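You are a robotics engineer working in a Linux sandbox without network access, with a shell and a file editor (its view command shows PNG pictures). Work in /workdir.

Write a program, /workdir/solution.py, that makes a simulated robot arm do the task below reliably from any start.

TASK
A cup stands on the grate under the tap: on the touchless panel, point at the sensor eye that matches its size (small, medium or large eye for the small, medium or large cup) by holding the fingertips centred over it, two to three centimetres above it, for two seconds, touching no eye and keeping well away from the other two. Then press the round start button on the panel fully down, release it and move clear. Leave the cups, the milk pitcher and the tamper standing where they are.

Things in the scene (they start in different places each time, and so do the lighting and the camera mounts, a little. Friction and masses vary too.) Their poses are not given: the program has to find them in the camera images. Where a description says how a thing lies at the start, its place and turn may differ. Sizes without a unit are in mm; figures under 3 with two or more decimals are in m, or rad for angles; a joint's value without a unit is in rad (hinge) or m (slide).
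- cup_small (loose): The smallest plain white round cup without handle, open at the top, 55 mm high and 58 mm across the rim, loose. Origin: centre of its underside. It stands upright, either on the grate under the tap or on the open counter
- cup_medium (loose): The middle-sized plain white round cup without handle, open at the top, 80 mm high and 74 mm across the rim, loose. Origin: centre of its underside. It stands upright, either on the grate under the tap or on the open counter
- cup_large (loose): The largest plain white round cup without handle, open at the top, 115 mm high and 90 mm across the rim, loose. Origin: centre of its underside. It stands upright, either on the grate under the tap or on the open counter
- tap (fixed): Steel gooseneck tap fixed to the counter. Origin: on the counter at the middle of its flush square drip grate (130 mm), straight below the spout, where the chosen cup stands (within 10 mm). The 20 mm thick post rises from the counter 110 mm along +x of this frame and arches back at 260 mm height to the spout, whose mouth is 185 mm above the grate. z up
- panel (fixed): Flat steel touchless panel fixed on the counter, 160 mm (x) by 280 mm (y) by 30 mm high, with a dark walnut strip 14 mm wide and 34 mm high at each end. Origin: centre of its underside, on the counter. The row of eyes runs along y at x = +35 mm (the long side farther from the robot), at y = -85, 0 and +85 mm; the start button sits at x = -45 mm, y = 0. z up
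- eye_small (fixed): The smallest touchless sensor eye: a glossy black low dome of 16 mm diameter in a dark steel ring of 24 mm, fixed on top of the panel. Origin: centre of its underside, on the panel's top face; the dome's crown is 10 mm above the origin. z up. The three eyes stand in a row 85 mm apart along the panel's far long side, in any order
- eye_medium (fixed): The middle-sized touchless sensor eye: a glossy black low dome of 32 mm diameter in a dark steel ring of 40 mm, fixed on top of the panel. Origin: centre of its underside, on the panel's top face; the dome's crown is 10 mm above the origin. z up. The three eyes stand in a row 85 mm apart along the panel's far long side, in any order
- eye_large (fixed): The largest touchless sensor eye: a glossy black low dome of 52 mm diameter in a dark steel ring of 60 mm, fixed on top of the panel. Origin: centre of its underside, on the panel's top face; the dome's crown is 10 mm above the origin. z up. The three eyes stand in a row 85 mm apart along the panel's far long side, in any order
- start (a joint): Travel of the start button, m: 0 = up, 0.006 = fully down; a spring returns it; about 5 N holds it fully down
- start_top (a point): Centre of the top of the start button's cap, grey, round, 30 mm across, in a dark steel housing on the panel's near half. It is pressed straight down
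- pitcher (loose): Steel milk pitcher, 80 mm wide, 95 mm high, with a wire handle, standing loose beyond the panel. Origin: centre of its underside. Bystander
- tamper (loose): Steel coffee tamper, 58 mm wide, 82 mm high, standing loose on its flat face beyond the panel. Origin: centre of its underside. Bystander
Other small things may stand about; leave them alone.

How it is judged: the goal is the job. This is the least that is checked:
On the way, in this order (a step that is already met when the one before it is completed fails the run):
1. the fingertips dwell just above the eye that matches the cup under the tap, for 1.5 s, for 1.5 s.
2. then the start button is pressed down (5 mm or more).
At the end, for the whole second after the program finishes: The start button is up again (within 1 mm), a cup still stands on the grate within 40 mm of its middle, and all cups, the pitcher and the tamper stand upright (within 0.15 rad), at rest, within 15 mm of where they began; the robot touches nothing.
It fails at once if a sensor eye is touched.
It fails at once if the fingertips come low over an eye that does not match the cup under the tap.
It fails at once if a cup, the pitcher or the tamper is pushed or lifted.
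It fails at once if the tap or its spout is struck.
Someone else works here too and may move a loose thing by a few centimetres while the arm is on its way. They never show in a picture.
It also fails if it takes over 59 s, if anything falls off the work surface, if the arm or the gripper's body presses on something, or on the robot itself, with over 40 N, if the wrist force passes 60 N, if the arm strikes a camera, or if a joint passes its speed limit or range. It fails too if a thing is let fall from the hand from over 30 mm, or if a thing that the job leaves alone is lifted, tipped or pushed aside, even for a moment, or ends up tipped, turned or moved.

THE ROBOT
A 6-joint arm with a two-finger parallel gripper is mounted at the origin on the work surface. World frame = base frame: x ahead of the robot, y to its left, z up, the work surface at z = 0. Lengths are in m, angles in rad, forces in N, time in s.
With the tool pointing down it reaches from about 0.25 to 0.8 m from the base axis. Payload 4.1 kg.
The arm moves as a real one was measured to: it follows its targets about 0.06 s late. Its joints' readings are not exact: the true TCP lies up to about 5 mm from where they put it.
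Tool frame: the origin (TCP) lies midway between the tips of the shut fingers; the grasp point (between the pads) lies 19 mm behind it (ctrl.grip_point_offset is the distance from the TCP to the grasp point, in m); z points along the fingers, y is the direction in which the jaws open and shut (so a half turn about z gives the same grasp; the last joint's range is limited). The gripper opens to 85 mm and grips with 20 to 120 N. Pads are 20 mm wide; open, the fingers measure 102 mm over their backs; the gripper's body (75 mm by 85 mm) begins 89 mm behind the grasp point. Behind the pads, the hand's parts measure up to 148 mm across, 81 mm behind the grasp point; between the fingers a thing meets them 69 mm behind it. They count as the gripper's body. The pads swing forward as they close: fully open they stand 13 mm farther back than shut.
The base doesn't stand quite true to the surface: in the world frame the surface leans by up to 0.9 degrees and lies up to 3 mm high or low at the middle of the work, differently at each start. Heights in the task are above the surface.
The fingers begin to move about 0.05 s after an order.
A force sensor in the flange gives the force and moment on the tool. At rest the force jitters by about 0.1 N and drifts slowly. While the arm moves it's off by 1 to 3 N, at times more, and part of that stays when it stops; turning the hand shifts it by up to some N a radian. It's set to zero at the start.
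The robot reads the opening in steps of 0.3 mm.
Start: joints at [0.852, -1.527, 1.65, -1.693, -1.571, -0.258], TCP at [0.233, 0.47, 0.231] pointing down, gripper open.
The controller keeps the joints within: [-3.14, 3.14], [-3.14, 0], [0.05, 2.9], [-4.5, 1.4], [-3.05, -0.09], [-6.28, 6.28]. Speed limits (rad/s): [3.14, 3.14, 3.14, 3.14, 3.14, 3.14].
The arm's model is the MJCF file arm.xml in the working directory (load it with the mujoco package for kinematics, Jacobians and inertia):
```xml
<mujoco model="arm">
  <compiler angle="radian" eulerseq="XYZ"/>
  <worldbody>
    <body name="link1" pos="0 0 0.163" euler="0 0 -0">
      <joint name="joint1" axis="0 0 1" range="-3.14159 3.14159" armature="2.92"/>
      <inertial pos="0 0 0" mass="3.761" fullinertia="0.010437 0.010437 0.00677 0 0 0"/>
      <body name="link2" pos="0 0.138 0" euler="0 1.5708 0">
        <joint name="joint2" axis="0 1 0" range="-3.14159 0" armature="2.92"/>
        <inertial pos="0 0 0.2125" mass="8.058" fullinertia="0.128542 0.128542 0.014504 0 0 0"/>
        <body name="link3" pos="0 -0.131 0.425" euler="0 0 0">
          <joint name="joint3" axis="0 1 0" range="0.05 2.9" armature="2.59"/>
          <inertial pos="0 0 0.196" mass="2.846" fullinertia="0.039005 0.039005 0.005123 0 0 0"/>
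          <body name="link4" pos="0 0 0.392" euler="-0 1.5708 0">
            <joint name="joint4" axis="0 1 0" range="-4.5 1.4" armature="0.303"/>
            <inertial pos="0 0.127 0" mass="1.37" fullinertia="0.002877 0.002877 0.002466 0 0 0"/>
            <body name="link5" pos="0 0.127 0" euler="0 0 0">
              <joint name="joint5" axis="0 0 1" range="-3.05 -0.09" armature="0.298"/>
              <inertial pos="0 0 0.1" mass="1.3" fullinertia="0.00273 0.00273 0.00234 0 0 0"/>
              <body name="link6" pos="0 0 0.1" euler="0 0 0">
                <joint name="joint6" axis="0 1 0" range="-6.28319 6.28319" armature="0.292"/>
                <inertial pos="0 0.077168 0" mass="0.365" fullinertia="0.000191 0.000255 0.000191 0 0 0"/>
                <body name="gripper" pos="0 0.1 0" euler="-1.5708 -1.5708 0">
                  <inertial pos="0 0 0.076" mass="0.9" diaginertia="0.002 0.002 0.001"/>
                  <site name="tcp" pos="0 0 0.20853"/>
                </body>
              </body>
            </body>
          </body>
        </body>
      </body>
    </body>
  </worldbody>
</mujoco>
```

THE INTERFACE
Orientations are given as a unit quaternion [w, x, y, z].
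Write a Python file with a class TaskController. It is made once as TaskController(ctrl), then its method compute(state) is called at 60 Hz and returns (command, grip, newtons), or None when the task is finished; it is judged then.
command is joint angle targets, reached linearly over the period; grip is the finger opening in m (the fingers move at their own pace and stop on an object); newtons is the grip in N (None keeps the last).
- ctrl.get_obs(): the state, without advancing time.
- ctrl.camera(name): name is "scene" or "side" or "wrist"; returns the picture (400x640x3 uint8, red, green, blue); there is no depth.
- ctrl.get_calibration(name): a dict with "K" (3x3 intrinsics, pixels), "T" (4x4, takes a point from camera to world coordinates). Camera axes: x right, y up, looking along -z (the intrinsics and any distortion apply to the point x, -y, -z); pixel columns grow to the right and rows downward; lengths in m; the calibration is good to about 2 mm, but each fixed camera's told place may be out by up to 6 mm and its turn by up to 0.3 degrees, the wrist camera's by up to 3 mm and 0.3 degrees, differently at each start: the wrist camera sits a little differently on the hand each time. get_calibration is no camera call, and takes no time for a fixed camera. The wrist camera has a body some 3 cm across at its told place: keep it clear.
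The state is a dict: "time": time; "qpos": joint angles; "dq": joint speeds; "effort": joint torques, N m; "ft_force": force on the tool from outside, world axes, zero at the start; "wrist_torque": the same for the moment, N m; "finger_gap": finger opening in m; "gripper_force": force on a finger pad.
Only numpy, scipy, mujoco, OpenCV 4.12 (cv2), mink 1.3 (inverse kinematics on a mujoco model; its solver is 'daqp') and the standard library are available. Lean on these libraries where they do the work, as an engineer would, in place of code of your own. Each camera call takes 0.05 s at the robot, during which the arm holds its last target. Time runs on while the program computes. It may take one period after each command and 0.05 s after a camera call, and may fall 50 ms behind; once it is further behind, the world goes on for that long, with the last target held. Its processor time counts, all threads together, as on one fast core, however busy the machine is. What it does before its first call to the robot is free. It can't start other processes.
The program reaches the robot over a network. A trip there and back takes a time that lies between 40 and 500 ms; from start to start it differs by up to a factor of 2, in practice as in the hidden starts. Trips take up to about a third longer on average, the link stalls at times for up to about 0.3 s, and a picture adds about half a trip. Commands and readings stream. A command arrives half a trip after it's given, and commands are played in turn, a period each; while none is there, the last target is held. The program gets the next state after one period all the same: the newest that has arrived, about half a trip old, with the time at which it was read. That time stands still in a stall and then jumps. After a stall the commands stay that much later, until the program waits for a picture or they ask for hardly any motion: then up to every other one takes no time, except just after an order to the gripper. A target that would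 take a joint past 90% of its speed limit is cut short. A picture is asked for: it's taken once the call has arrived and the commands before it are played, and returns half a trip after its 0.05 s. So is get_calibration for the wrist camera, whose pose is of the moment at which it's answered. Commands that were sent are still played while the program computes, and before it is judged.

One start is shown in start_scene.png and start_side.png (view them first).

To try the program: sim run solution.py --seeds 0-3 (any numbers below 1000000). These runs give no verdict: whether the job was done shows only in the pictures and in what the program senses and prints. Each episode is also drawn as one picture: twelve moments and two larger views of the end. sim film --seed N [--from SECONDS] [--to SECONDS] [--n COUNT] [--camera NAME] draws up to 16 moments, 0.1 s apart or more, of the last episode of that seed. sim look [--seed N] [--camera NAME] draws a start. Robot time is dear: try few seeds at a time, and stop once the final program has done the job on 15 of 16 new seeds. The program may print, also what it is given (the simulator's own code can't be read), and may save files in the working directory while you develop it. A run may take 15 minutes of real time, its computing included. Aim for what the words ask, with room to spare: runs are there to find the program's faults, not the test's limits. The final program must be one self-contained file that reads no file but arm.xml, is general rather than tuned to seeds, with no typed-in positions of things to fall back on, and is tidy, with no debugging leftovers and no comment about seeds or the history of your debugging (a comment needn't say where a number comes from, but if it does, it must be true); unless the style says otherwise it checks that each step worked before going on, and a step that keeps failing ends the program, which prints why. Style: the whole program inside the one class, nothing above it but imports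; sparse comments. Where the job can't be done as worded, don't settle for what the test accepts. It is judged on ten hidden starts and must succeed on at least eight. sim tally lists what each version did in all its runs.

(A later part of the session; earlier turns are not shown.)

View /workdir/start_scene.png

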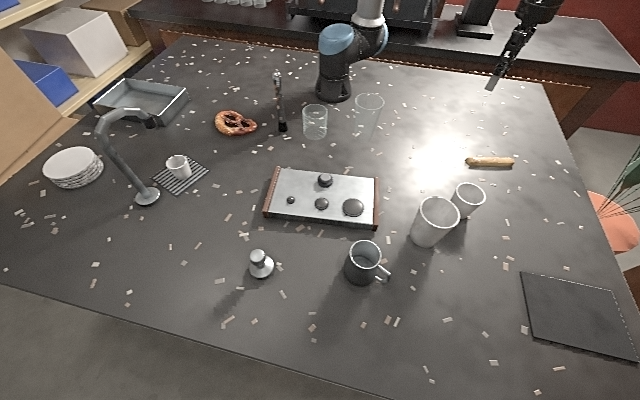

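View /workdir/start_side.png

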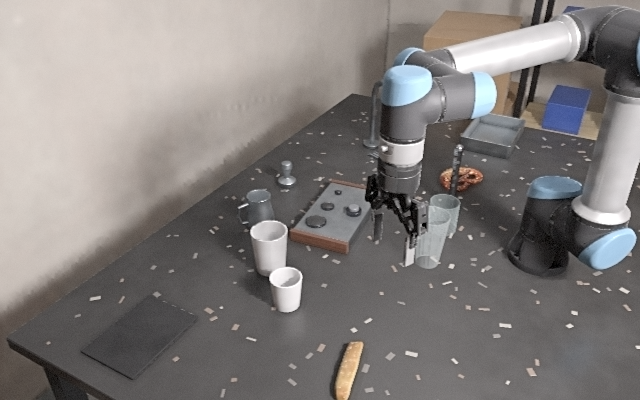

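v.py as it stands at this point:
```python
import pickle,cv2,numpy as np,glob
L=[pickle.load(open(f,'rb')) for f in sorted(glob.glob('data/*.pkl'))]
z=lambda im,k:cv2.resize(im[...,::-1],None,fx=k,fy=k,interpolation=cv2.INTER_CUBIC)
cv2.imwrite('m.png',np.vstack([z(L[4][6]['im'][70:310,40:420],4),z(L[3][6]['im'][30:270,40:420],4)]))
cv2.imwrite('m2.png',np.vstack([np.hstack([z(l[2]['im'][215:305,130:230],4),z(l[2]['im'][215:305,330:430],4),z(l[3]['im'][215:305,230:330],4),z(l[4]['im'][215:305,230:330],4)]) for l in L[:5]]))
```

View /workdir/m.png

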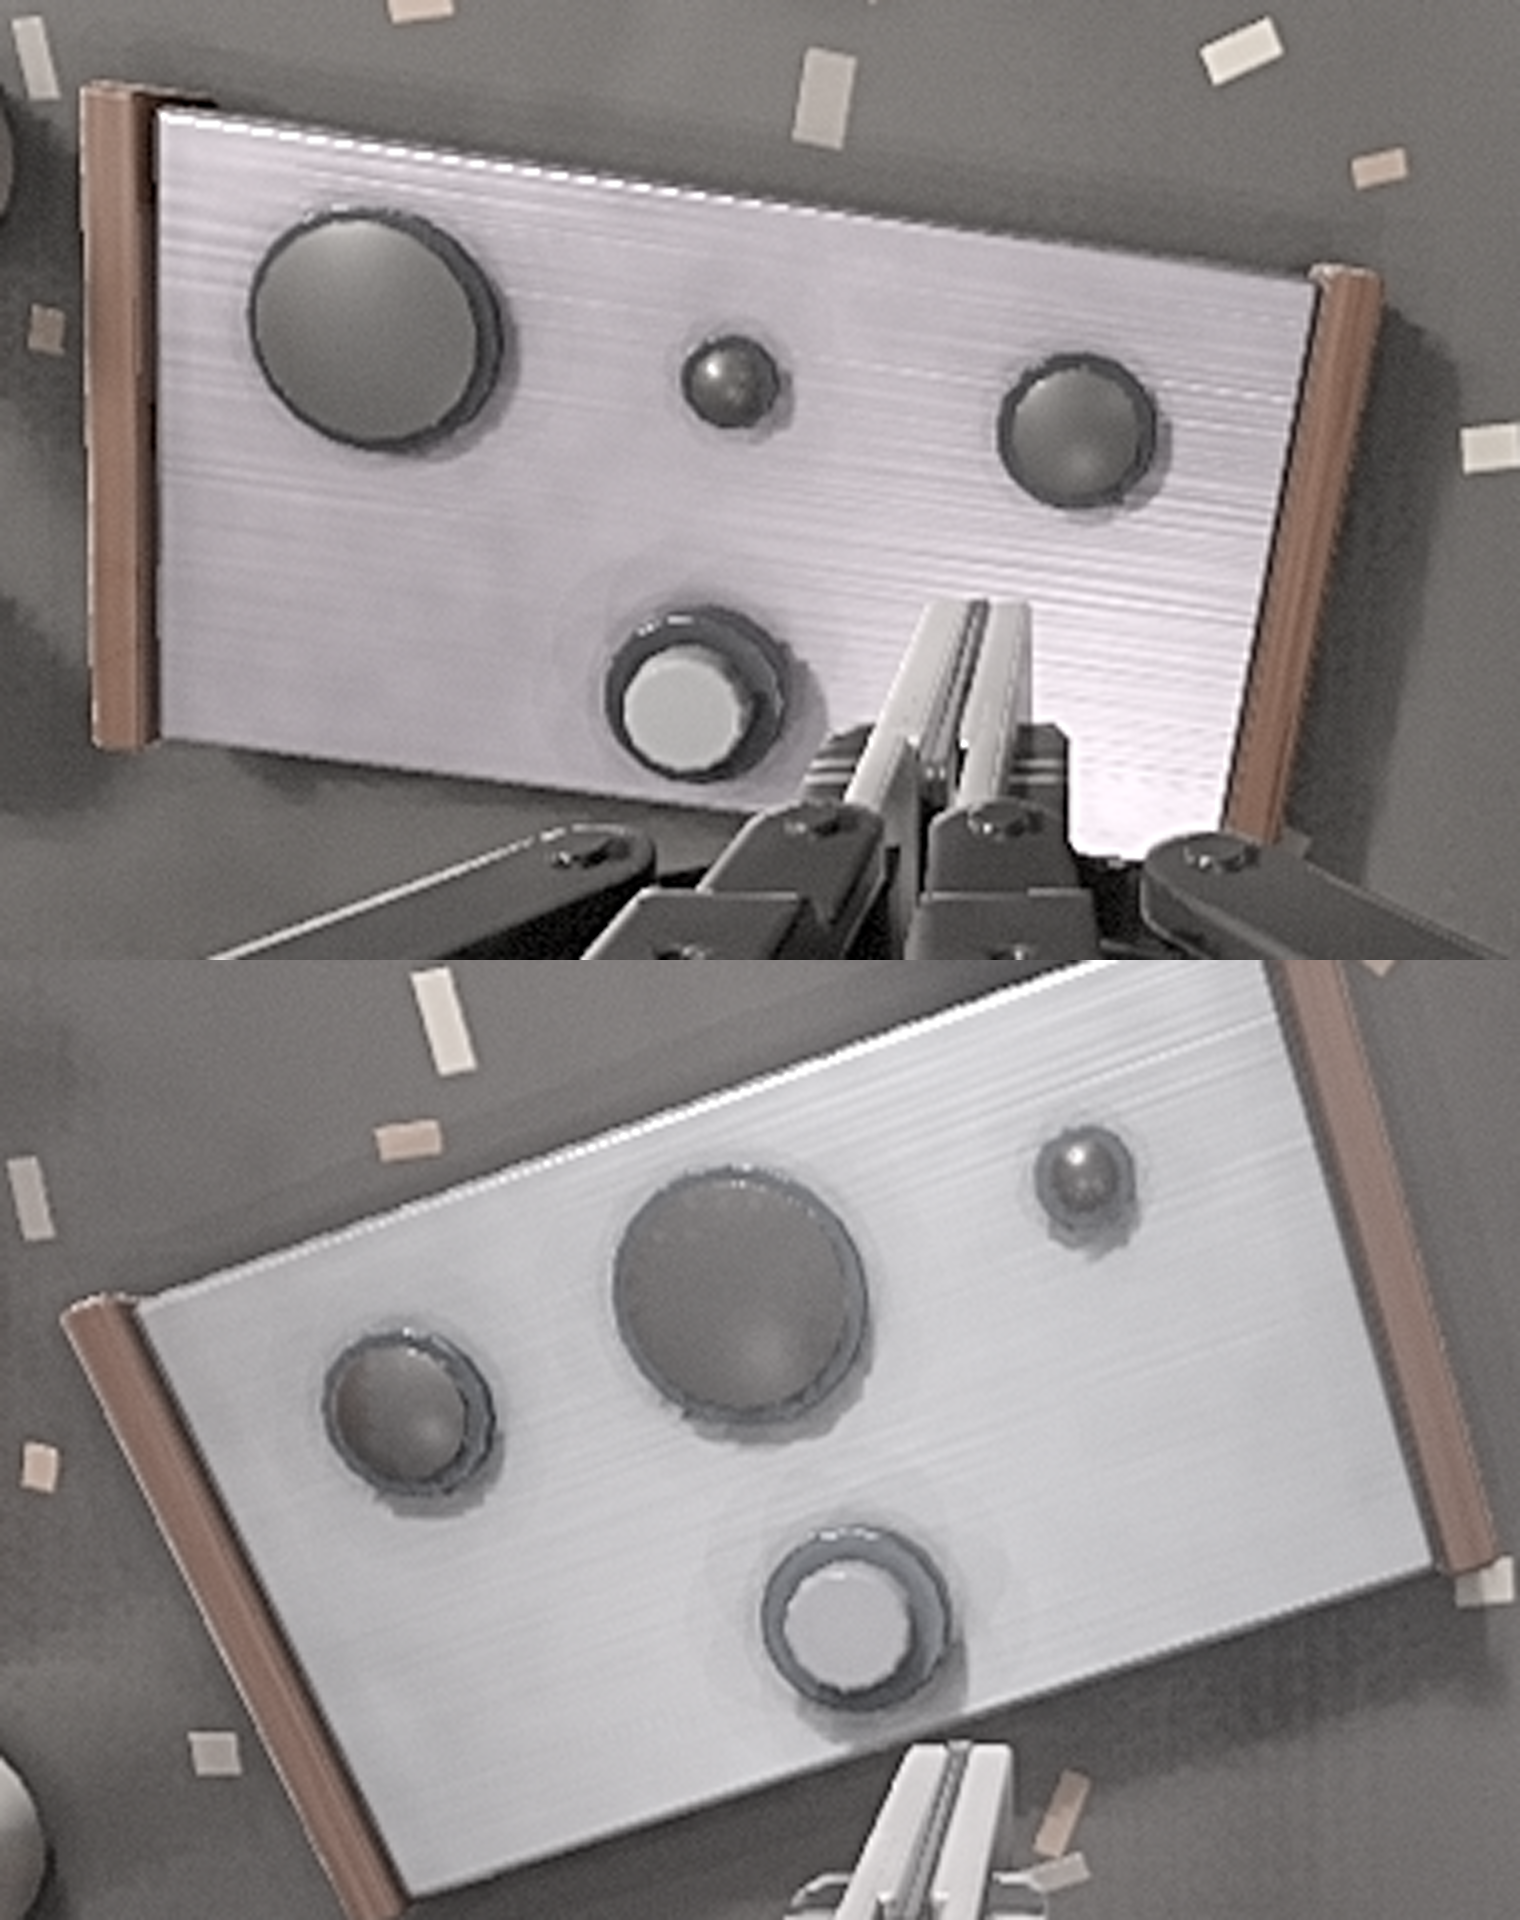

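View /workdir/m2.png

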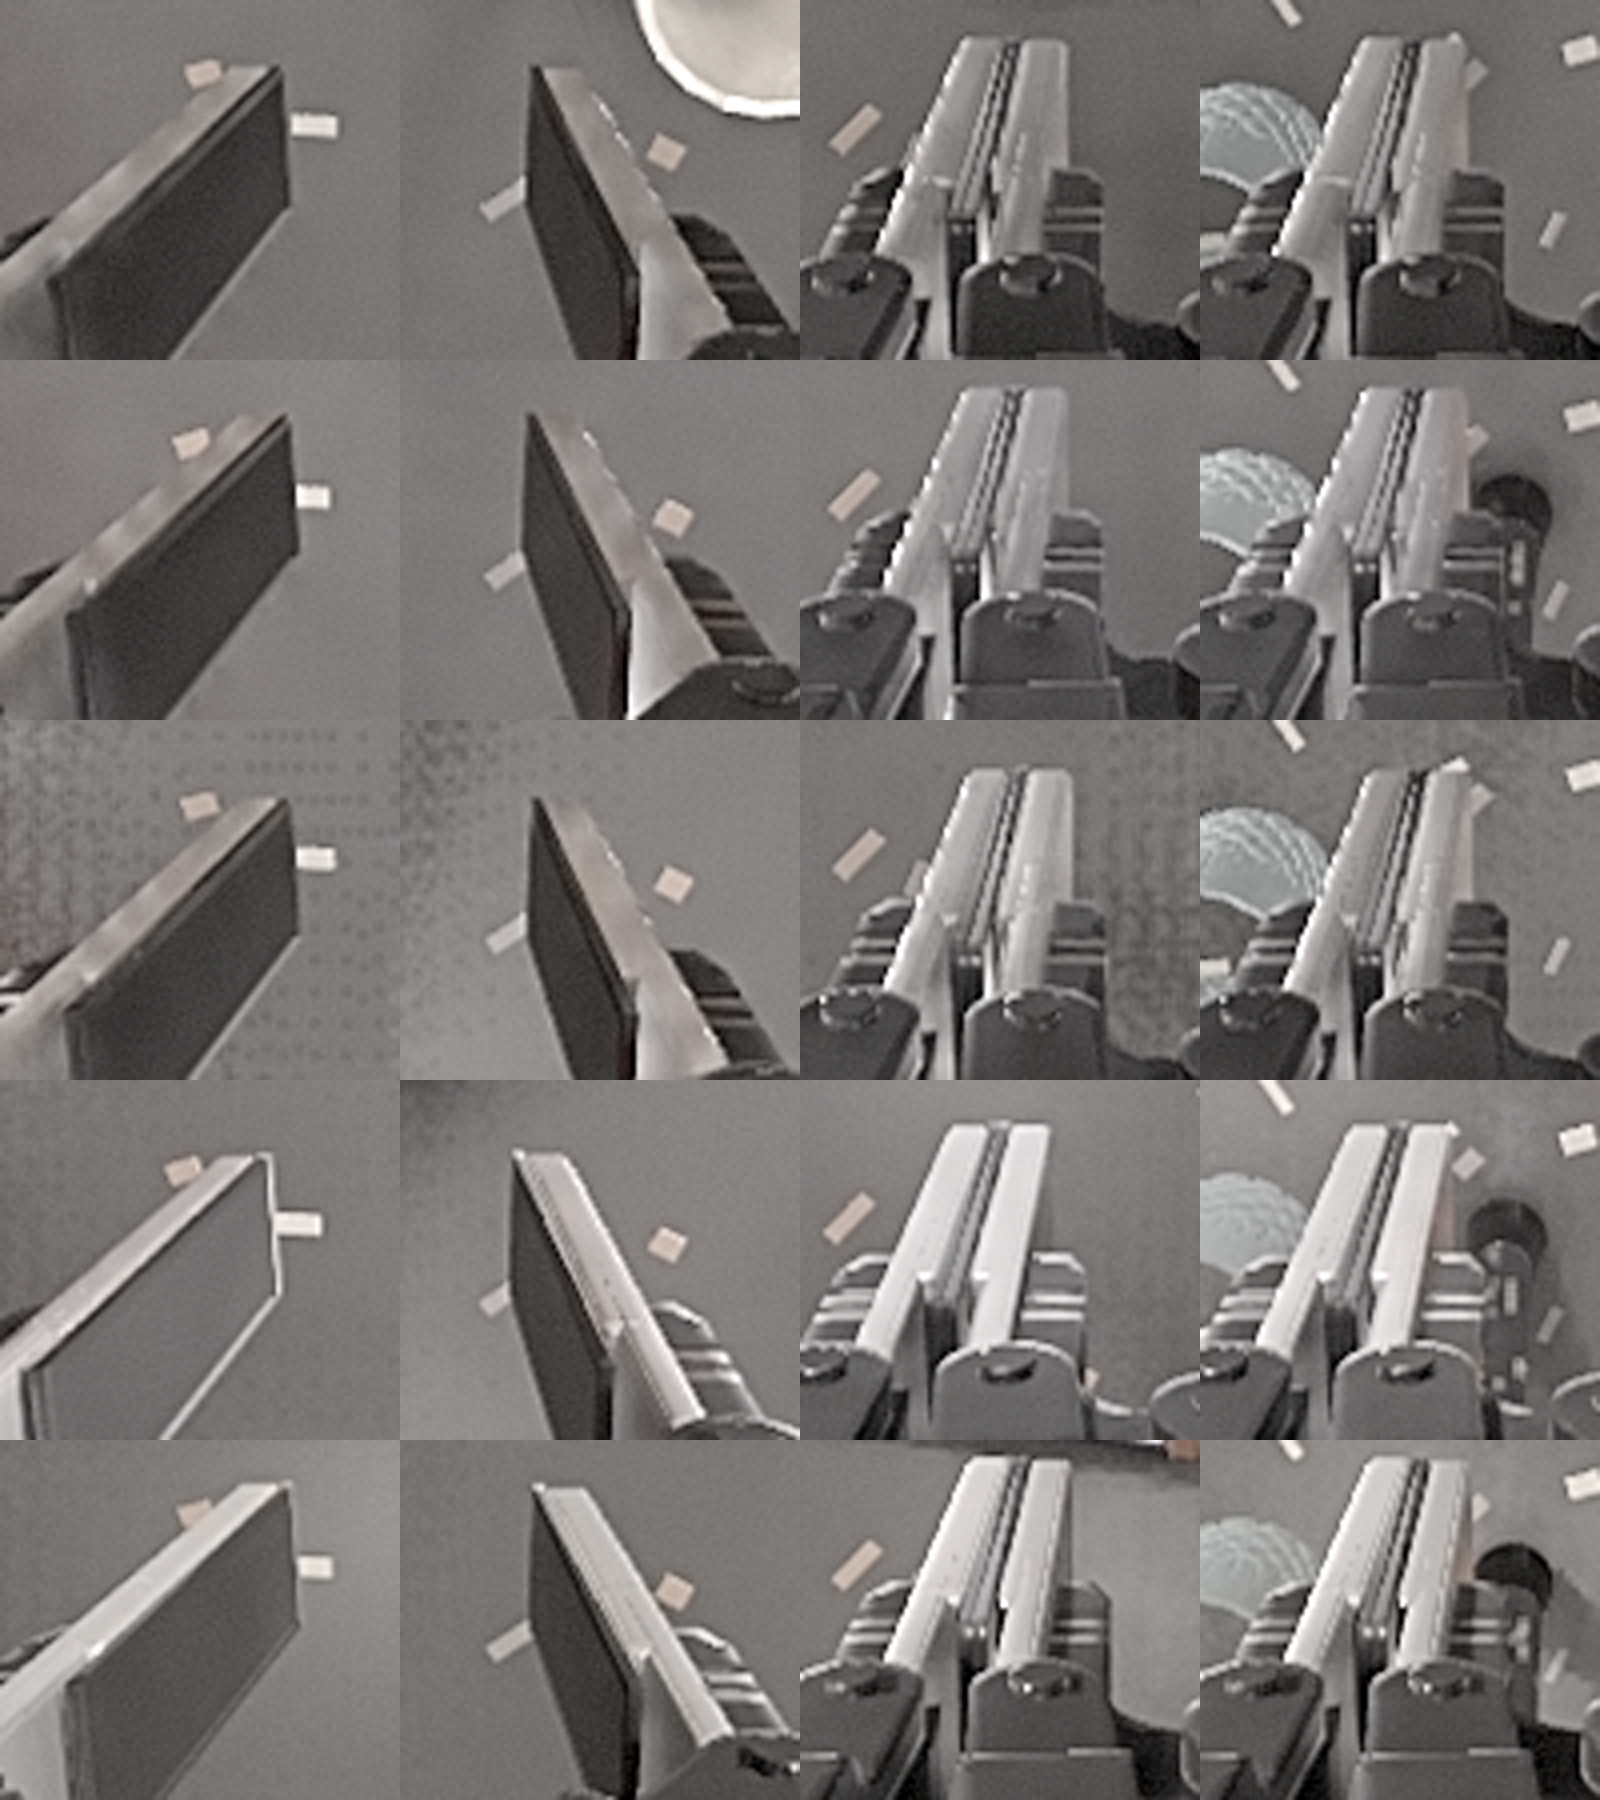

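```bash
cd /workdir; cat > v.py <<'E'
import pickle,cv2,numpy as np,glob
L=[pickle.load(open(f,'rb')) for f in sorted(glob.glob('data/*.pkl'))]
def rect(v,x,y,z,n=200,r=.0012):
    P=v['K']@np.diag([1,-1,-1])@np.linalg.inv(v['T'])[:3]
    A=np.array([[0,-r,x+n*r/2],[-r,0,y+n*r/2],[0,0,z],[0,0,1]])
    return cv2.warpPerspective(v['im'][...,::-1],P@A,(n,n),flags=cv2.INTER_CUBIC|cv2.WARP_INVERSE_MAP)
for l in L: print(l[0]['K'][[0,0,1],[0,2,2]],l[2]['K'][[0,0,1],[0,2,2]],l[0]['T'][:3,3])
cv2.imwrite('m.png',np.vstack([np.hstack([rect(l[i],.57,-.25,0,320,.001) for l in L]) for i in (0,3,4,5)]))
E
python v.py
```

View /workdir/m.png

```text
[268.2643581  318.94044841 199.48336882] [343.82867433 312.78055612 200.94984597] [0.98058717 0.17483763 0.64853361]
[268.2643581  318.94044841 199.48336882] [343.82867433 312.78055612 200.94984597] [0.99345441 0.20441477 0.64291567]
[268.2643581  318.94044841 199.48336882] [343.82867433 312.78055612 200.94984597] [0.98928022 0.18636792 0.64457943]
[268.2643581  318.94044841 199.48336882] [343.82867433 312.78055612 200.94984597] [0.98211406 0.16600223 0.61360609]
[268.2643581  318.94044841 199.48336882] [343.82867433 312.78055612 200.94984597] [0.97818261 0.16641776 0.64318669]
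[268.2643581  318.94044841 199.48336882] [343.82867433 312.78055612 200.94984597] [0.98028187 0.17941713 0.64808739]
```

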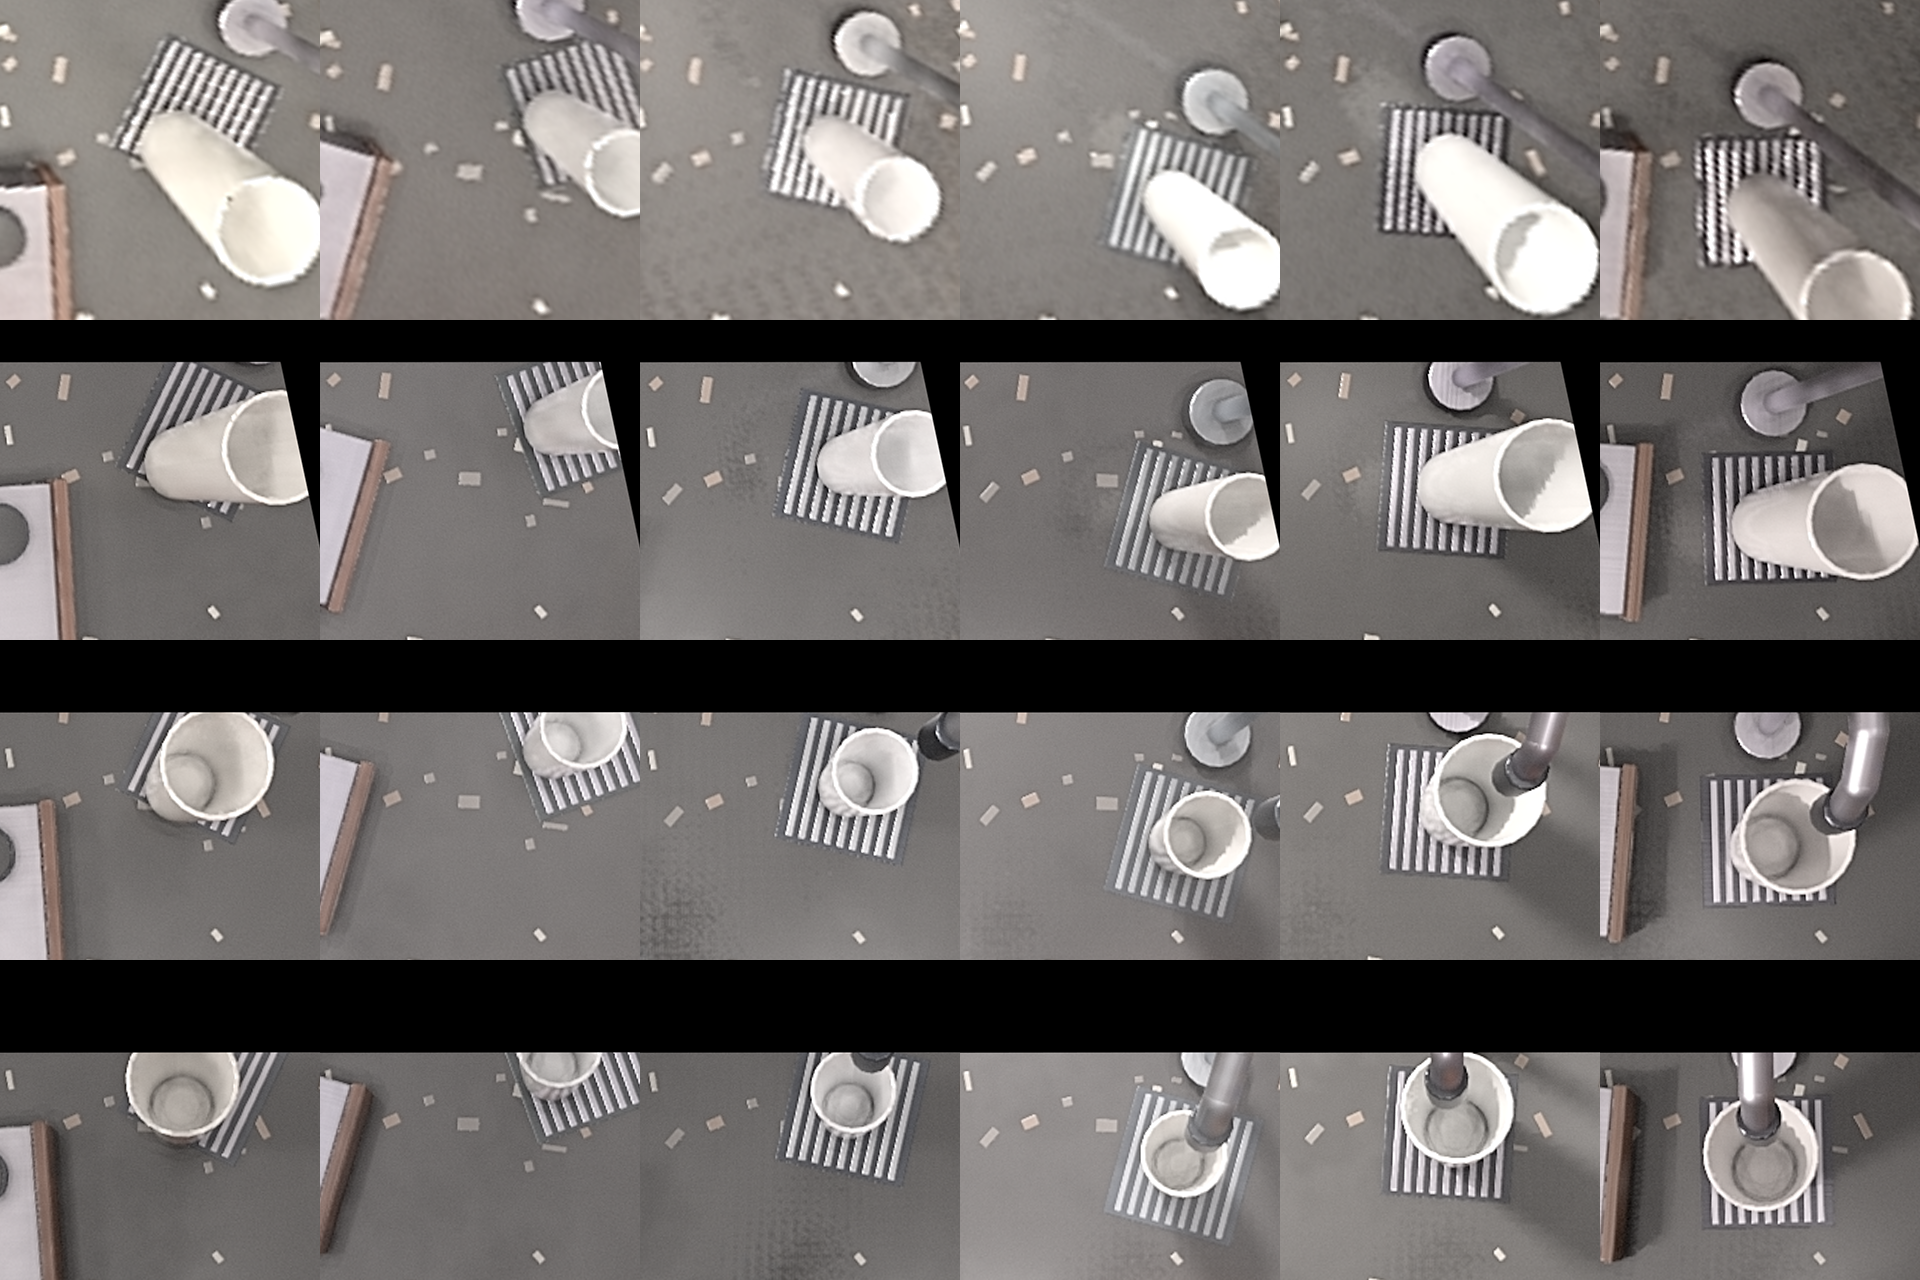

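```bash
cd /workdir; cat > solution.py <<'E'
import itertools
from types import SimpleNamespace

import cv2
import mink
import mujoco
import numpy as np
from scipy.ndimage import map_coordinates
from scipy.optimize import least_squares
from scipy.spatial.transform import Rotation


class TaskController:
    """Sizes the cup under the tap, points at the matching eye, then presses start."""

    class Failed(Exception):
        pass

    RATE = 60
    SIZES = ("small", "medium", "large")
    CUP_HEIGHT = (0.055, 0.080, 0.115)
    CUP_RADIUS = (0.029, 0.037, 0.045)
    GRATE_SIDE = 0.130
    GRATE_PITCH = 0.0135

    # The panel frame used here has its origin at the centre of the top face.
    PANEL_HEIGHT = 0.030
    PANEL_HALF = (0.080, 0.140)
    STRIP_WIDTH = 0.014
    EYE_X = 0.035
    EYE_Y = (-0.085, 0.0, 0.085)
    EYE_CROWN = 0.010
    RING_RADIUS = (0.012, 0.020, 0.030)
    RING_HEIGHT = 0.004
    BUTTON_X = -0.045
    BUTTON_TRAVEL = 0.006
    CAP_RADIUS = 0.015
    CAP_HEIGHT = 0.020
    HOUSING_RADIUS = 0.022

    TRAVEL_Z = 0.35
    CLEAR = 0.12
    HOVER = 0.025
    DWELL = 2.2
    BOTTOM_FORCE = 9.0

    def __init__(self, ctrl):
        cv2.setNumThreads(1)
        self.ctrl = ctrl
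        self.model = mujoco.MjModel.from_xml_path("arm.xml")
        self.arm = mink.Configuration(self.model)
        self.reach = mink.FrameTask("tcp", "site", position_cost=1.0, orientation_cost=0.5)
        self.limits = [mink.ConfigurationLimit(self.model)]
        self.state = None
        self.steps = self.run()

    def compute(self, state):
        self.state = state
        try:
            next(self.steps)
        except StopIteration:
            return None
        return self.arm.q, 0.0, 40.0

    # The job

    def run(self):
        self.arm.update(self.state["qpos"])
        try:
            yield from self.job()
        except self.Failed as why:
            print(f"Stopped: {why}")
        yield from self.rise(0.25)
        yield from self.settle()

    def job(self):
        panel, grates = yield from self.survey()
        yield from self.rise(self.TRAVEL_Z)
        size = yield from self.size_cup(grates, panel)
        panel, order = yield from self.read_panel(panel)
        slot = order.index(size)
        print(f"The cup is {self.SIZES[size]}; its eye is at y = {self.EYE_Y[slot]:+.3f} on the panel")
        panel = yield from self.point_at(panel, order, slot)
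        yield from self.press_start(panel, order)

    def survey(self):
        for _ in range(3):
            view = self.look("scene")
            panel, _, score = self.match_panel(view, (0.55, 0.0), 0.6, 0.004, np.arange(-70, 71, 5), [(1, 1, 1)])
            grates = self.find_grates(view, (0.55, 0.0), 0.6)
            print("DBG survey", panel.round(3), score, grates)
            if score > 0.35 and grates:
                return panel, grates
            yield from self.hold(0.3)
        raise self.Failed("the scene camera shows no panel or no grate")

    def size_cup(self, grates, panel):
        """Look past the spout, from beside the grate, until one cup size clearly fits best."""
        for grate in grates[:2]:
            yaw = np.arctan2(grate[1], grate[0])
            out = np.array([np.cos(yaw), np.sin(yaw)])
            left = np.array([-out[1], out[0]])
            aside = left * np.copysign(1, left @ (panel[:2] - grate))
            for back, offset in ((0.09, 0.16), (0.12, 0.10), (0.07, 0.22)):
                spot = out * min(np.linalg.norm(grate) - back, 0.64) + offset * aside
                yield from self.move([*spot, self.TRAVEL_Z], yaw)
                yield from self.hold(0.2)
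                wrist, scene = self.look("wrist"), self.look("scene")
                seen = self.find_grates(wrist, grate, 0.16)
                if not seen:
                    break
                scores = self.score_cups(wrist, scene, seen[0])
                print("DBG cup", seen[0], scores.round(2))
                runner_up, best = np.sort(scores)[-2:]
                if best > 0.5 and best - runner_up > 0.15:
                    return int(np.argmax(scores))
        raise self.Failed("could not tell the size of the cup under the tap")

    def read_panel(self, panel):
        yaw = panel[5]
        yield from self.move([*self.on_panel(panel, (-0.03, 0, 0))[:2], self.TRAVEL_Z], yaw)
        for x, height in ((-0.03, 0.17), (-0.05, 0.22), (-0.01, 0.14)):
            yield from self.move(self.on_panel(panel, (x, 0, height)), yaw)
            yield from self.hold(0.2)
            view = self.look("wrist")
            turns = np.degrees(yaw) + np.arange(-8, 9, 2)
            guess, order, _ = self.match_panel(view, panel[:2], 0.22, 0.002, turns, itertools.permutations(range(3)))
            fitted = self.fit_panel(view, guess, order, (0.008, 0.004, 0.002))
            if fitted is not None:
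                return fitted, order
        raise self.Failed("could not make out the three eyes on the panel")

    def refresh_panel(self, panel, order):
        """Measure the panel again from where the hand is, which cancels the arm's local error."""
        for _ in range(3):
            yield from self.hold(0.2)
            fitted = self.fit_panel(self.look("wrist"), panel, order, (0.004, 0.002, 0.002))
            if fitted is not None and np.linalg.norm(fitted[:3] - panel[:3]) < 0.008:
                return fitted
        raise self.Failed("lost sight of the panel")

    def point_at(self, panel, order, slot):
        yaw = panel[5]
        crown = np.array([self.EYE_X, self.EYE_Y[slot], self.EYE_CROWN])
        hover = crown + (0, 0, self.HOVER)
        yield from self.move(self.on_panel(panel, crown + (0, 0, self.CLEAR)), yaw)
        yield from self.move(self.on_panel(panel, crown + (0, 0, 0.07)), yaw)
        panel = yield from self.refresh_panel(panel, order)
        for _ in range(3):
            yield from self.move(self.on_panel(panel, hover), yaw, speed=0.08)
            yield from self.settle()
            arrived = self.state["time"]
            panel = yield from self.refresh_panel(panel, order)
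            error = self.measured_tcp() - self.on_panel(panel, hover)
            print("DBG hover", error.round(4), arrived)
            if np.linalg.norm(error) < 0.002:
                while self.state["time"] < arrived + self.DWELL:
                    yield
                yield from self.move(self.on_panel(panel, crown + (0, 0, self.CLEAR)), yaw)
                return panel
        raise self.Failed("could not centre the fingertips over the eye")

    def press_start(self, panel, order):
        yaw = panel[5]
        cap = np.array([self.BUTTON_X, 0, self.CAP_HEIGHT])
        yield from self.move(self.on_panel(panel, (self.BUTTON_X, 0, self.EYE_CROWN + self.CLEAR)), yaw)
        yield from self.move(self.on_panel(panel, cap + (0, 0, 0.05)), yaw)
        panel = yield from self.refresh_panel(panel, order)
        top = self.on_panel(panel, cap)
        yield from self.move(top + (0, 0, 0.008), yaw, speed=0.08)
        yield from self.settle()
        zero = yield from self.read_force()
        depth = -0.008
        while depth < 0.014:
            depth += 0.001 if depth<0.002 else 0.0005
            yield from self.move(top - (0, 0, depth), yaw, speed=0.02, shortest=0.1)
            yield from self.settle()
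            f = (yield from self.read_force()) - zero
            print("DBG press %.1f %.2f %.2f t=%.2f" % (depth*1e3, (top[2]-self.measured_tcp()[2])*1e3, f, self.state["time"]))
            if f > self.BOTTOM_FORCE: break
        yield from self.move(top + (0, 0, 0.01), yaw, speed=0.05)

    # Motion and force

    def tool_pose(self):
        return self.arm.get_transform_frame_to_world("tcp", "site")

    def measured_tcp(self):
        arm = mink.Configuration(self.model, self.state["qpos"])
        return arm.get_transform_frame_to_world("tcp", "site").translation()

    def move(self, position, yaw, speed=0.3, shortest=0.5):
        """Straight minimum-jerk move to a pose with the fingers pointing down."""
        begin = self.tool_pose()
        down = mink.SO3.from_z_radians(yaw) @ mink.SO3.from_x_radians(np.pi)
        shift = np.asarray(position) - begin.translation()
        turn = down.minus(begin.rotation())
        seconds = max(shortest, np.linalg.norm(shift) / speed + 0.5 * shortest, np.linalg.norm(turn) / 0.8)
        for u in np.linspace(0, 1, int(seconds * self.RATE) + 1)[1:]:
            s = u**3 * (10 - 15 * u + 6 * u * u)
            point = begin.translation() + s * shift
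            self.reach.set_target(mink.SE3.from_rotation_and_translation(begin.rotation().plus(s * turn), point))
            for _ in range(2):
                step = mink.solve_ik(self.arm, [self.reach], 1.0, "daqp", damping=1e-6, limits=self.limits)
                self.arm.integrate_inplace(np.clip(step, -0.02, 0.02), 1.0)
            yield
        if np.linalg.norm(self.tool_pose().translation() - position) > 0.001:
            raise self.Failed(f"{np.round(position, 3)} is out of reach")

    def rise(self, height):
        pose = self.tool_pose()
        x, y, z = pose.translation()
        if z < height:
            yield from self.move([x, y, height], pose.rotation().compute_yaw_radians())

    def hold(self, seconds):
        for _ in range(round(seconds * self.RATE)):
            yield

    def settle(self):
        """Wait until the readings come from after the last command was played and followed."""
        self.ctrl.get_calibration("wrist")  # answered only once the queued commands are played
        yield
        played = self.state["time"]
        while self.state["time"] < played + 0.12:
            yield

    def read_force(self):
        samples = []
        for _ in range(5):
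            yield
            samples.append(self.state["ft_force"][2])
        return np.median(samples)

    # Vision

    def look(self, name):
        rgb = self.ctrl.camera(name)
        v = self.make_view(rgb, self.ctrl.get_calibration(name))
        self.__dict__.setdefault("log", []).append(dict(n=name, im=rgb, **v.cal, t=self.state["time"], q=self.arm.q)); import pickle, os; self.__dict__.setdefault("fn", "data2/%s.pkl" % int(self.log[0]["T"][0,3]*1e7)); pickle.dump(self.log, open(self.fn, "wb"))  # DBG
        return v

    @staticmethod
    def make_view(rgb, calibration):
        rgb = rgb.astype(np.float32)
        grey = rgb.mean(axis=2)
        return SimpleNamespace(
            cal=calibration,  # DBG
            grey=grey,
            red=(rgb[..., 0] - rgb[..., 1]) / (grey + 20),
            P=calibration["K"] @ np.diag([1.0, -1.0, -1.0]) @ np.linalg.inv(calibration["T"])[:3],
            origin=calibration["T"][:3, 3],
        )

    @staticmethod
    def project(view, points):
        pixels = points @ view.P[:, :3].T + view.P[:, 3]
        return pixels[..., :2] / pixels[..., 2:]

    @staticmethod
    def on_panel(panel, points):
        return panel[:3] + Rotation.from_euler("xyz", panel[3:6]).apply(points)

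    @staticmethod
    def top_down(view, image, centre, z, half, cell, yaw=0.0):
        """Resample a picture on a level square; also gives the map from (column, row, 1) to (x, y)."""
        n = round(half / cell)
        axes = cell * np.array([[np.cos(yaw), -np.sin(yaw)], [np.sin(yaw), np.cos(yaw)]])
        to_world = np.column_stack([axes, centre - axes @ (n, n)])
        warp = view.P @ np.vstack([to_world, [0, 0, z], [0, 0, 1]])
        flags = cv2.INTER_CUBIC | cv2.WARP_INVERSE_MAP
        plan = cv2.warpPerspective(image, warp, (2 * n + 1,) * 2, flags=flags, borderValue=float(image.mean()))
        return plan, to_world

    def find_grates(self, view, centre, half):
        """Places with parallel bars at the grate's pitch, likeliest first."""
        cell = 0.003
        plan, to_world = self.top_down(view, np.log(view.grey + 20), centre, 0.0, half, cell)
        detail = plan - cv2.GaussianBlur(plan, (0, 0), 0.5 * self.GRATE_PITCH / cell)
        sigma = self.GRATE_PITCH / cell
        power = np.sqrt(cv2.GaussianBlur(detail**2, (0, 0), sigma)) + 0.03
        rows, columns = np.indices(plan.shape, np.float32)
        side = round(self.GRATE_SIDE / cell) | 1
        score = np.zeros_like(plan)
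        for angle in np.radians(np.arange(0, 180, 10)):
            phase = np.float32(2 * np.pi / sigma) * (columns * float(np.cos(angle)) + rows * float(np.sin(angle)))
            parts = [cv2.GaussianBlur(detail * wave(phase), (0, 0), sigma) for wave in (np.cos, np.sin)]
            score = np.maximum(score, cv2.blur(2 * (cv2.magnitude(*parts) / power) ** 2, (side, side)))
        peaks = np.argwhere((score == cv2.dilate(score, np.ones((side, side)))) & (score > 0.06))
        peaks = sorted(peaks, key=lambda peak: -score[tuple(peak)])
        print("DBG grate", [(round(float(score[r, c]), 3), (to_world @ (c, r, 1)).round(3).tolist()) for r, c in peaks[:3]])
        return [to_world @ (column, row, 1) for row, column in peaks]

    def score_cups(self, wrist, scene, grate):
        """For each size, how well a rim of its radius and height on the grate fits both pictures."""
        cell, search = 0.001, 0.06
        scores = []
        for height, radius in zip(self.CUP_HEIGHT, self.CUP_RADIUS):
            n = round(radius / cell) + 2
            rows, columns = np.mgrid[-n:n + 1, -n:n + 1]
            distance = np.hypot(rows, columns) + 1e-9
            ring = np.clip(1.5 - abs(distance - radius / cell), 0, None)
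            inward = [np.float32(-axis / distance * ring / ring.sum()) for axis in (columns, rows)]
            total = 0
            for view, slack in ((wrist, 1), (scene, 21)):
                plan, _ = self.top_down(view, view.grey, grate, height, search + n * cell, cell)
                plan = cv2.GaussianBlur(plan, (0, 0), 0.8)
                slopes = [cv2.Sobel(plan, cv2.CV_32F, *axis, scale=1 / 8) for axis in ((1, 0), (0, 1))]
                steep = cv2.magnitude(*slopes) + 2
                fit = sum(cv2.matchTemplate(g / steep, k, cv2.TM_CCORR) for g, k in zip(slopes, inward))
                total = total + cv2.dilate(fit, np.ones((slack, slack))) / 2
            scores.append(total.max())
        return np.array(scores)

    def panel_templates(self, cell, order):
        half_x, half_y = self.PANEL_HALF
        nx, ny = round(half_x / cell), round((half_y + 2 * self.STRIP_WIDTH) / cell)
        y, x = np.mgrid[-ny:ny + 1, -nx:nx + 1] * cell
        steel = (abs(y) < half_y) & (np.hypot(x - self.BUTTON_X, y) > self.HOUSING_RADIUS)
        for eye_y, size in zip(self.EYE_Y, order):
            steel &= np.hypot(x - self.EYE_X, y - eye_y) > self.RING_RADIUS[size]
        steel |= np.hypot(x - self.BUTTON_X, y) < self.CAP_RADIUS
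        walnut = (abs(y) > half_y) & (abs(y) < half_y + self.STRIP_WIDTH)
        return [cv2.GaussianBlur(np.float32(mask), (0, 0), 1) for mask in (steel, walnut)]

    def match_panel(self, view, centre, half, cell, turns, orders):
        """Rough panel pose (x, y, z, roll, pitch, yaw), order of the eyes and score of the best match."""
        templates = {order: self.panel_templates(cell, order) for order in orders}
        best = (None, None, -np.inf)
        for yaw in np.radians(turns):
            grey, to_world = self.top_down(view, view.grey, centre, self.PANEL_HEIGHT, half, cell, yaw)
            red, _ = self.top_down(view, view.red, centre, self.PANEL_HEIGHT, half, cell, yaw)
            for order, (steel, walnut) in templates.items():
                fit = cv2.matchTemplate(grey, steel, cv2.TM_CCOEFF_NORMED)
                fit += cv2.matchTemplate(red, walnut, cv2.TM_CCOEFF_NORMED)
                _, score, _, (column, row) = cv2.minMaxLoc(fit / 2)
                if score > best[2]:
                    x, y = to_world @ (column + steel.shape[1] // 2, row + steel.shape[0] // 2, 1)
                    best = (np.array([x, y, self.PANEL_HEIGHT, 0, 0, yaw]), order, score)
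        return best

    def panel_outline(self, view, panel, order):
        """Points on the rings and long edges, their normals towards the steel, and which part each is on."""
        camera = Rotation.from_euler("xyz", panel[3:6]).inv().apply(view.origin - panel[:3])
        points, normals, parts = [], [], []
        for slot, size in enumerate(order):
            angles = np.linspace(0, 2 * np.pi, 48, endpoint=False)
            outward = np.column_stack([np.cos(angles), np.sin(angles), 0 * angles])
            ring = np.array([self.EYE_X, self.EYE_Y[slot], 0]) + self.RING_RADIUS[size] * outward
            # Where a ring's wall faces away from the camera, its upper edge is the outline.
            ring[np.sum((camera - ring) * outward, axis=1) < 0, 2] = self.RING_HEIGHT
            points.append(ring)
            normals.append(outward)
            parts.append(np.full(len(ring), slot))
        for side in (-1, 1):
            along = np.linspace(-0.9, 0.9, 24) * self.PANEL_HALF[1]
            points.append(np.column_stack([np.full_like(along, side * self.PANEL_HALF[0]), along, 0 * along]))
            normals.append(np.tile([-side, 0.0, 0.0], (len(along), 1)))
            parts.append(np.full(len(along), 3))
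        return np.vstack(points), np.vstack(normals), np.concatenate(parts)

    def fit_panel(self, view, panel, order, spans):
        """Fit the panel's pose to the edges in a wrist picture; None unless the eyes are where it puts them."""
        shade = cv2.GaussianBlur(np.log(view.grey + 10), (0, 0), 0.6)
        for span in spans:
            points, normals, parts = self.panel_outline(view, panel, order)
            offsets = np.linspace(-span, span, 41)
            probes = points[:, None] + offsets[:, None] * normals[:, None]
            pixels = self.project(view, self.on_panel(panel, probes.reshape(-1, 3)))
            profiles = map_coordinates(shade, pixels.T[::-1], order=1, cval=np.nan).reshape(len(points), -1)
            reach = max(1, round(0.0005 / (offsets[1] - offsets[0])))
            rises = profiles[:, 2 * reach:] - profiles[:, :-2 * reach]
            visible = ~np.isnan(rises).any(axis=1)
            found = visible & (rises.max(axis=1) > 0.06)
            if found.sum() < 60:
                return None
            edge = points + offsets[reach + np.argmax(np.nan_to_num(rises), axis=1), None] * normals
            seen = self.project(view, self.on_panel(panel, edge))
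            tangent = self.project(view, self.on_panel(panel, edge + 1e-3 * np.cross(normals, (0, 0, 1)))) - seen
            across = tangent[:, ::-1] * (1, -1) / np.linalg.norm(tangent, axis=1, keepdims=True)

            def misses(x):
                # The last two unknowns absorb how blur swells or shrinks the rings and the plate.
                swell = np.where(parts < 3, x[6], x[7])[:, None] * normals
                return np.sum((self.project(view, self.on_panel(x, points + swell)) - seen) * across, axis=1)

            def costs(x):
                return np.concatenate([misses(x)[found], x[3:5] / 0.02, x[6:] / 0.002])

            solution = least_squares(costs, np.r_[panel, 0, 0], loss="cauchy", f_scale=0.5, x_scale="jac", max_nfev=15).x
            panel = solution[:6]
        good = found & (abs(misses(solution)) < 1.5)
        support = np.array([good[parts == slot].mean() for slot in range(3)])
        print("DBG fit", (solution * 1e3).round(1).tolist(), support.round(2), np.median(abs(misses(solution))[found]).round(2))
        if np.sum(support > 0.5) < 2 or support.mean() < 0.5 or abs(panel[2] - self.PANEL_HEIGHT) > 0.02:
            return None
        return panel
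E
mkdir -p data2
cat > t.py <<'E'
import pickle,cv2,numpy as np,glob,time,itertools
from solution import TaskController as C
np.set_printoptions(precision=3,suppress=True,linewidth=150)
c=C(None)
for f in sorted(glob.glob('data/*.pkl')):
    l=pickle.load(open(f,'rb')); V=[c.make_view(e['im'],e) for e in l]; print(f)
    t=time.time(); p,_,s=c.match_panel(V[0],(.55,0),.6,.004,np.arange(-70,71,5),[(1,1,1)]); t1=time.time(); print(p,s)
    g=c.find_grates(V[0],(.55,0),.6); t2=time.time()
    g2=c.find_grates(V[4],g[0],.16); print(c.score_cups(V[4],V[0],g2[0]),c.score_cups(V[3],V[0],g2[0])); t3=time.time()
    for i in (3,6):
        t4=time.time();q,o,s=c.match_panel(V[i],p[:2],.22,.002,np.degrees(p[5])+np.arange(-8,9,2),itertools.permutations(range(3))); t5=time.time()
        print(o,s); c.fit_panel(V[i],q,o,(.008,.004,.002))
    print('times',np.array([t1-t,t2-t1,t3-t2,t5-t4,time.time()-t5]))
E
python t.py
```

```text
data/0.pkl
[0.477 0.01  0.03  0.    0.    0.087] 0.7521652579307556
DBG grate [(0.275, [0.637, -0.288]), (0.064, [0.535, 0.039])]
DBG grate []
Traceback (most recent call last):
  File "/workdir/t.py", line 9, in <module>
    g2=c.find_grates(V[4],g[0],.16); print(c.score_cups(V[4],V[0],g2[0]),c.score_cups(V[3],V[0],g2[0])); t3=time.time()
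                                                                  ~~^^^
IndexError: list index out of range
```

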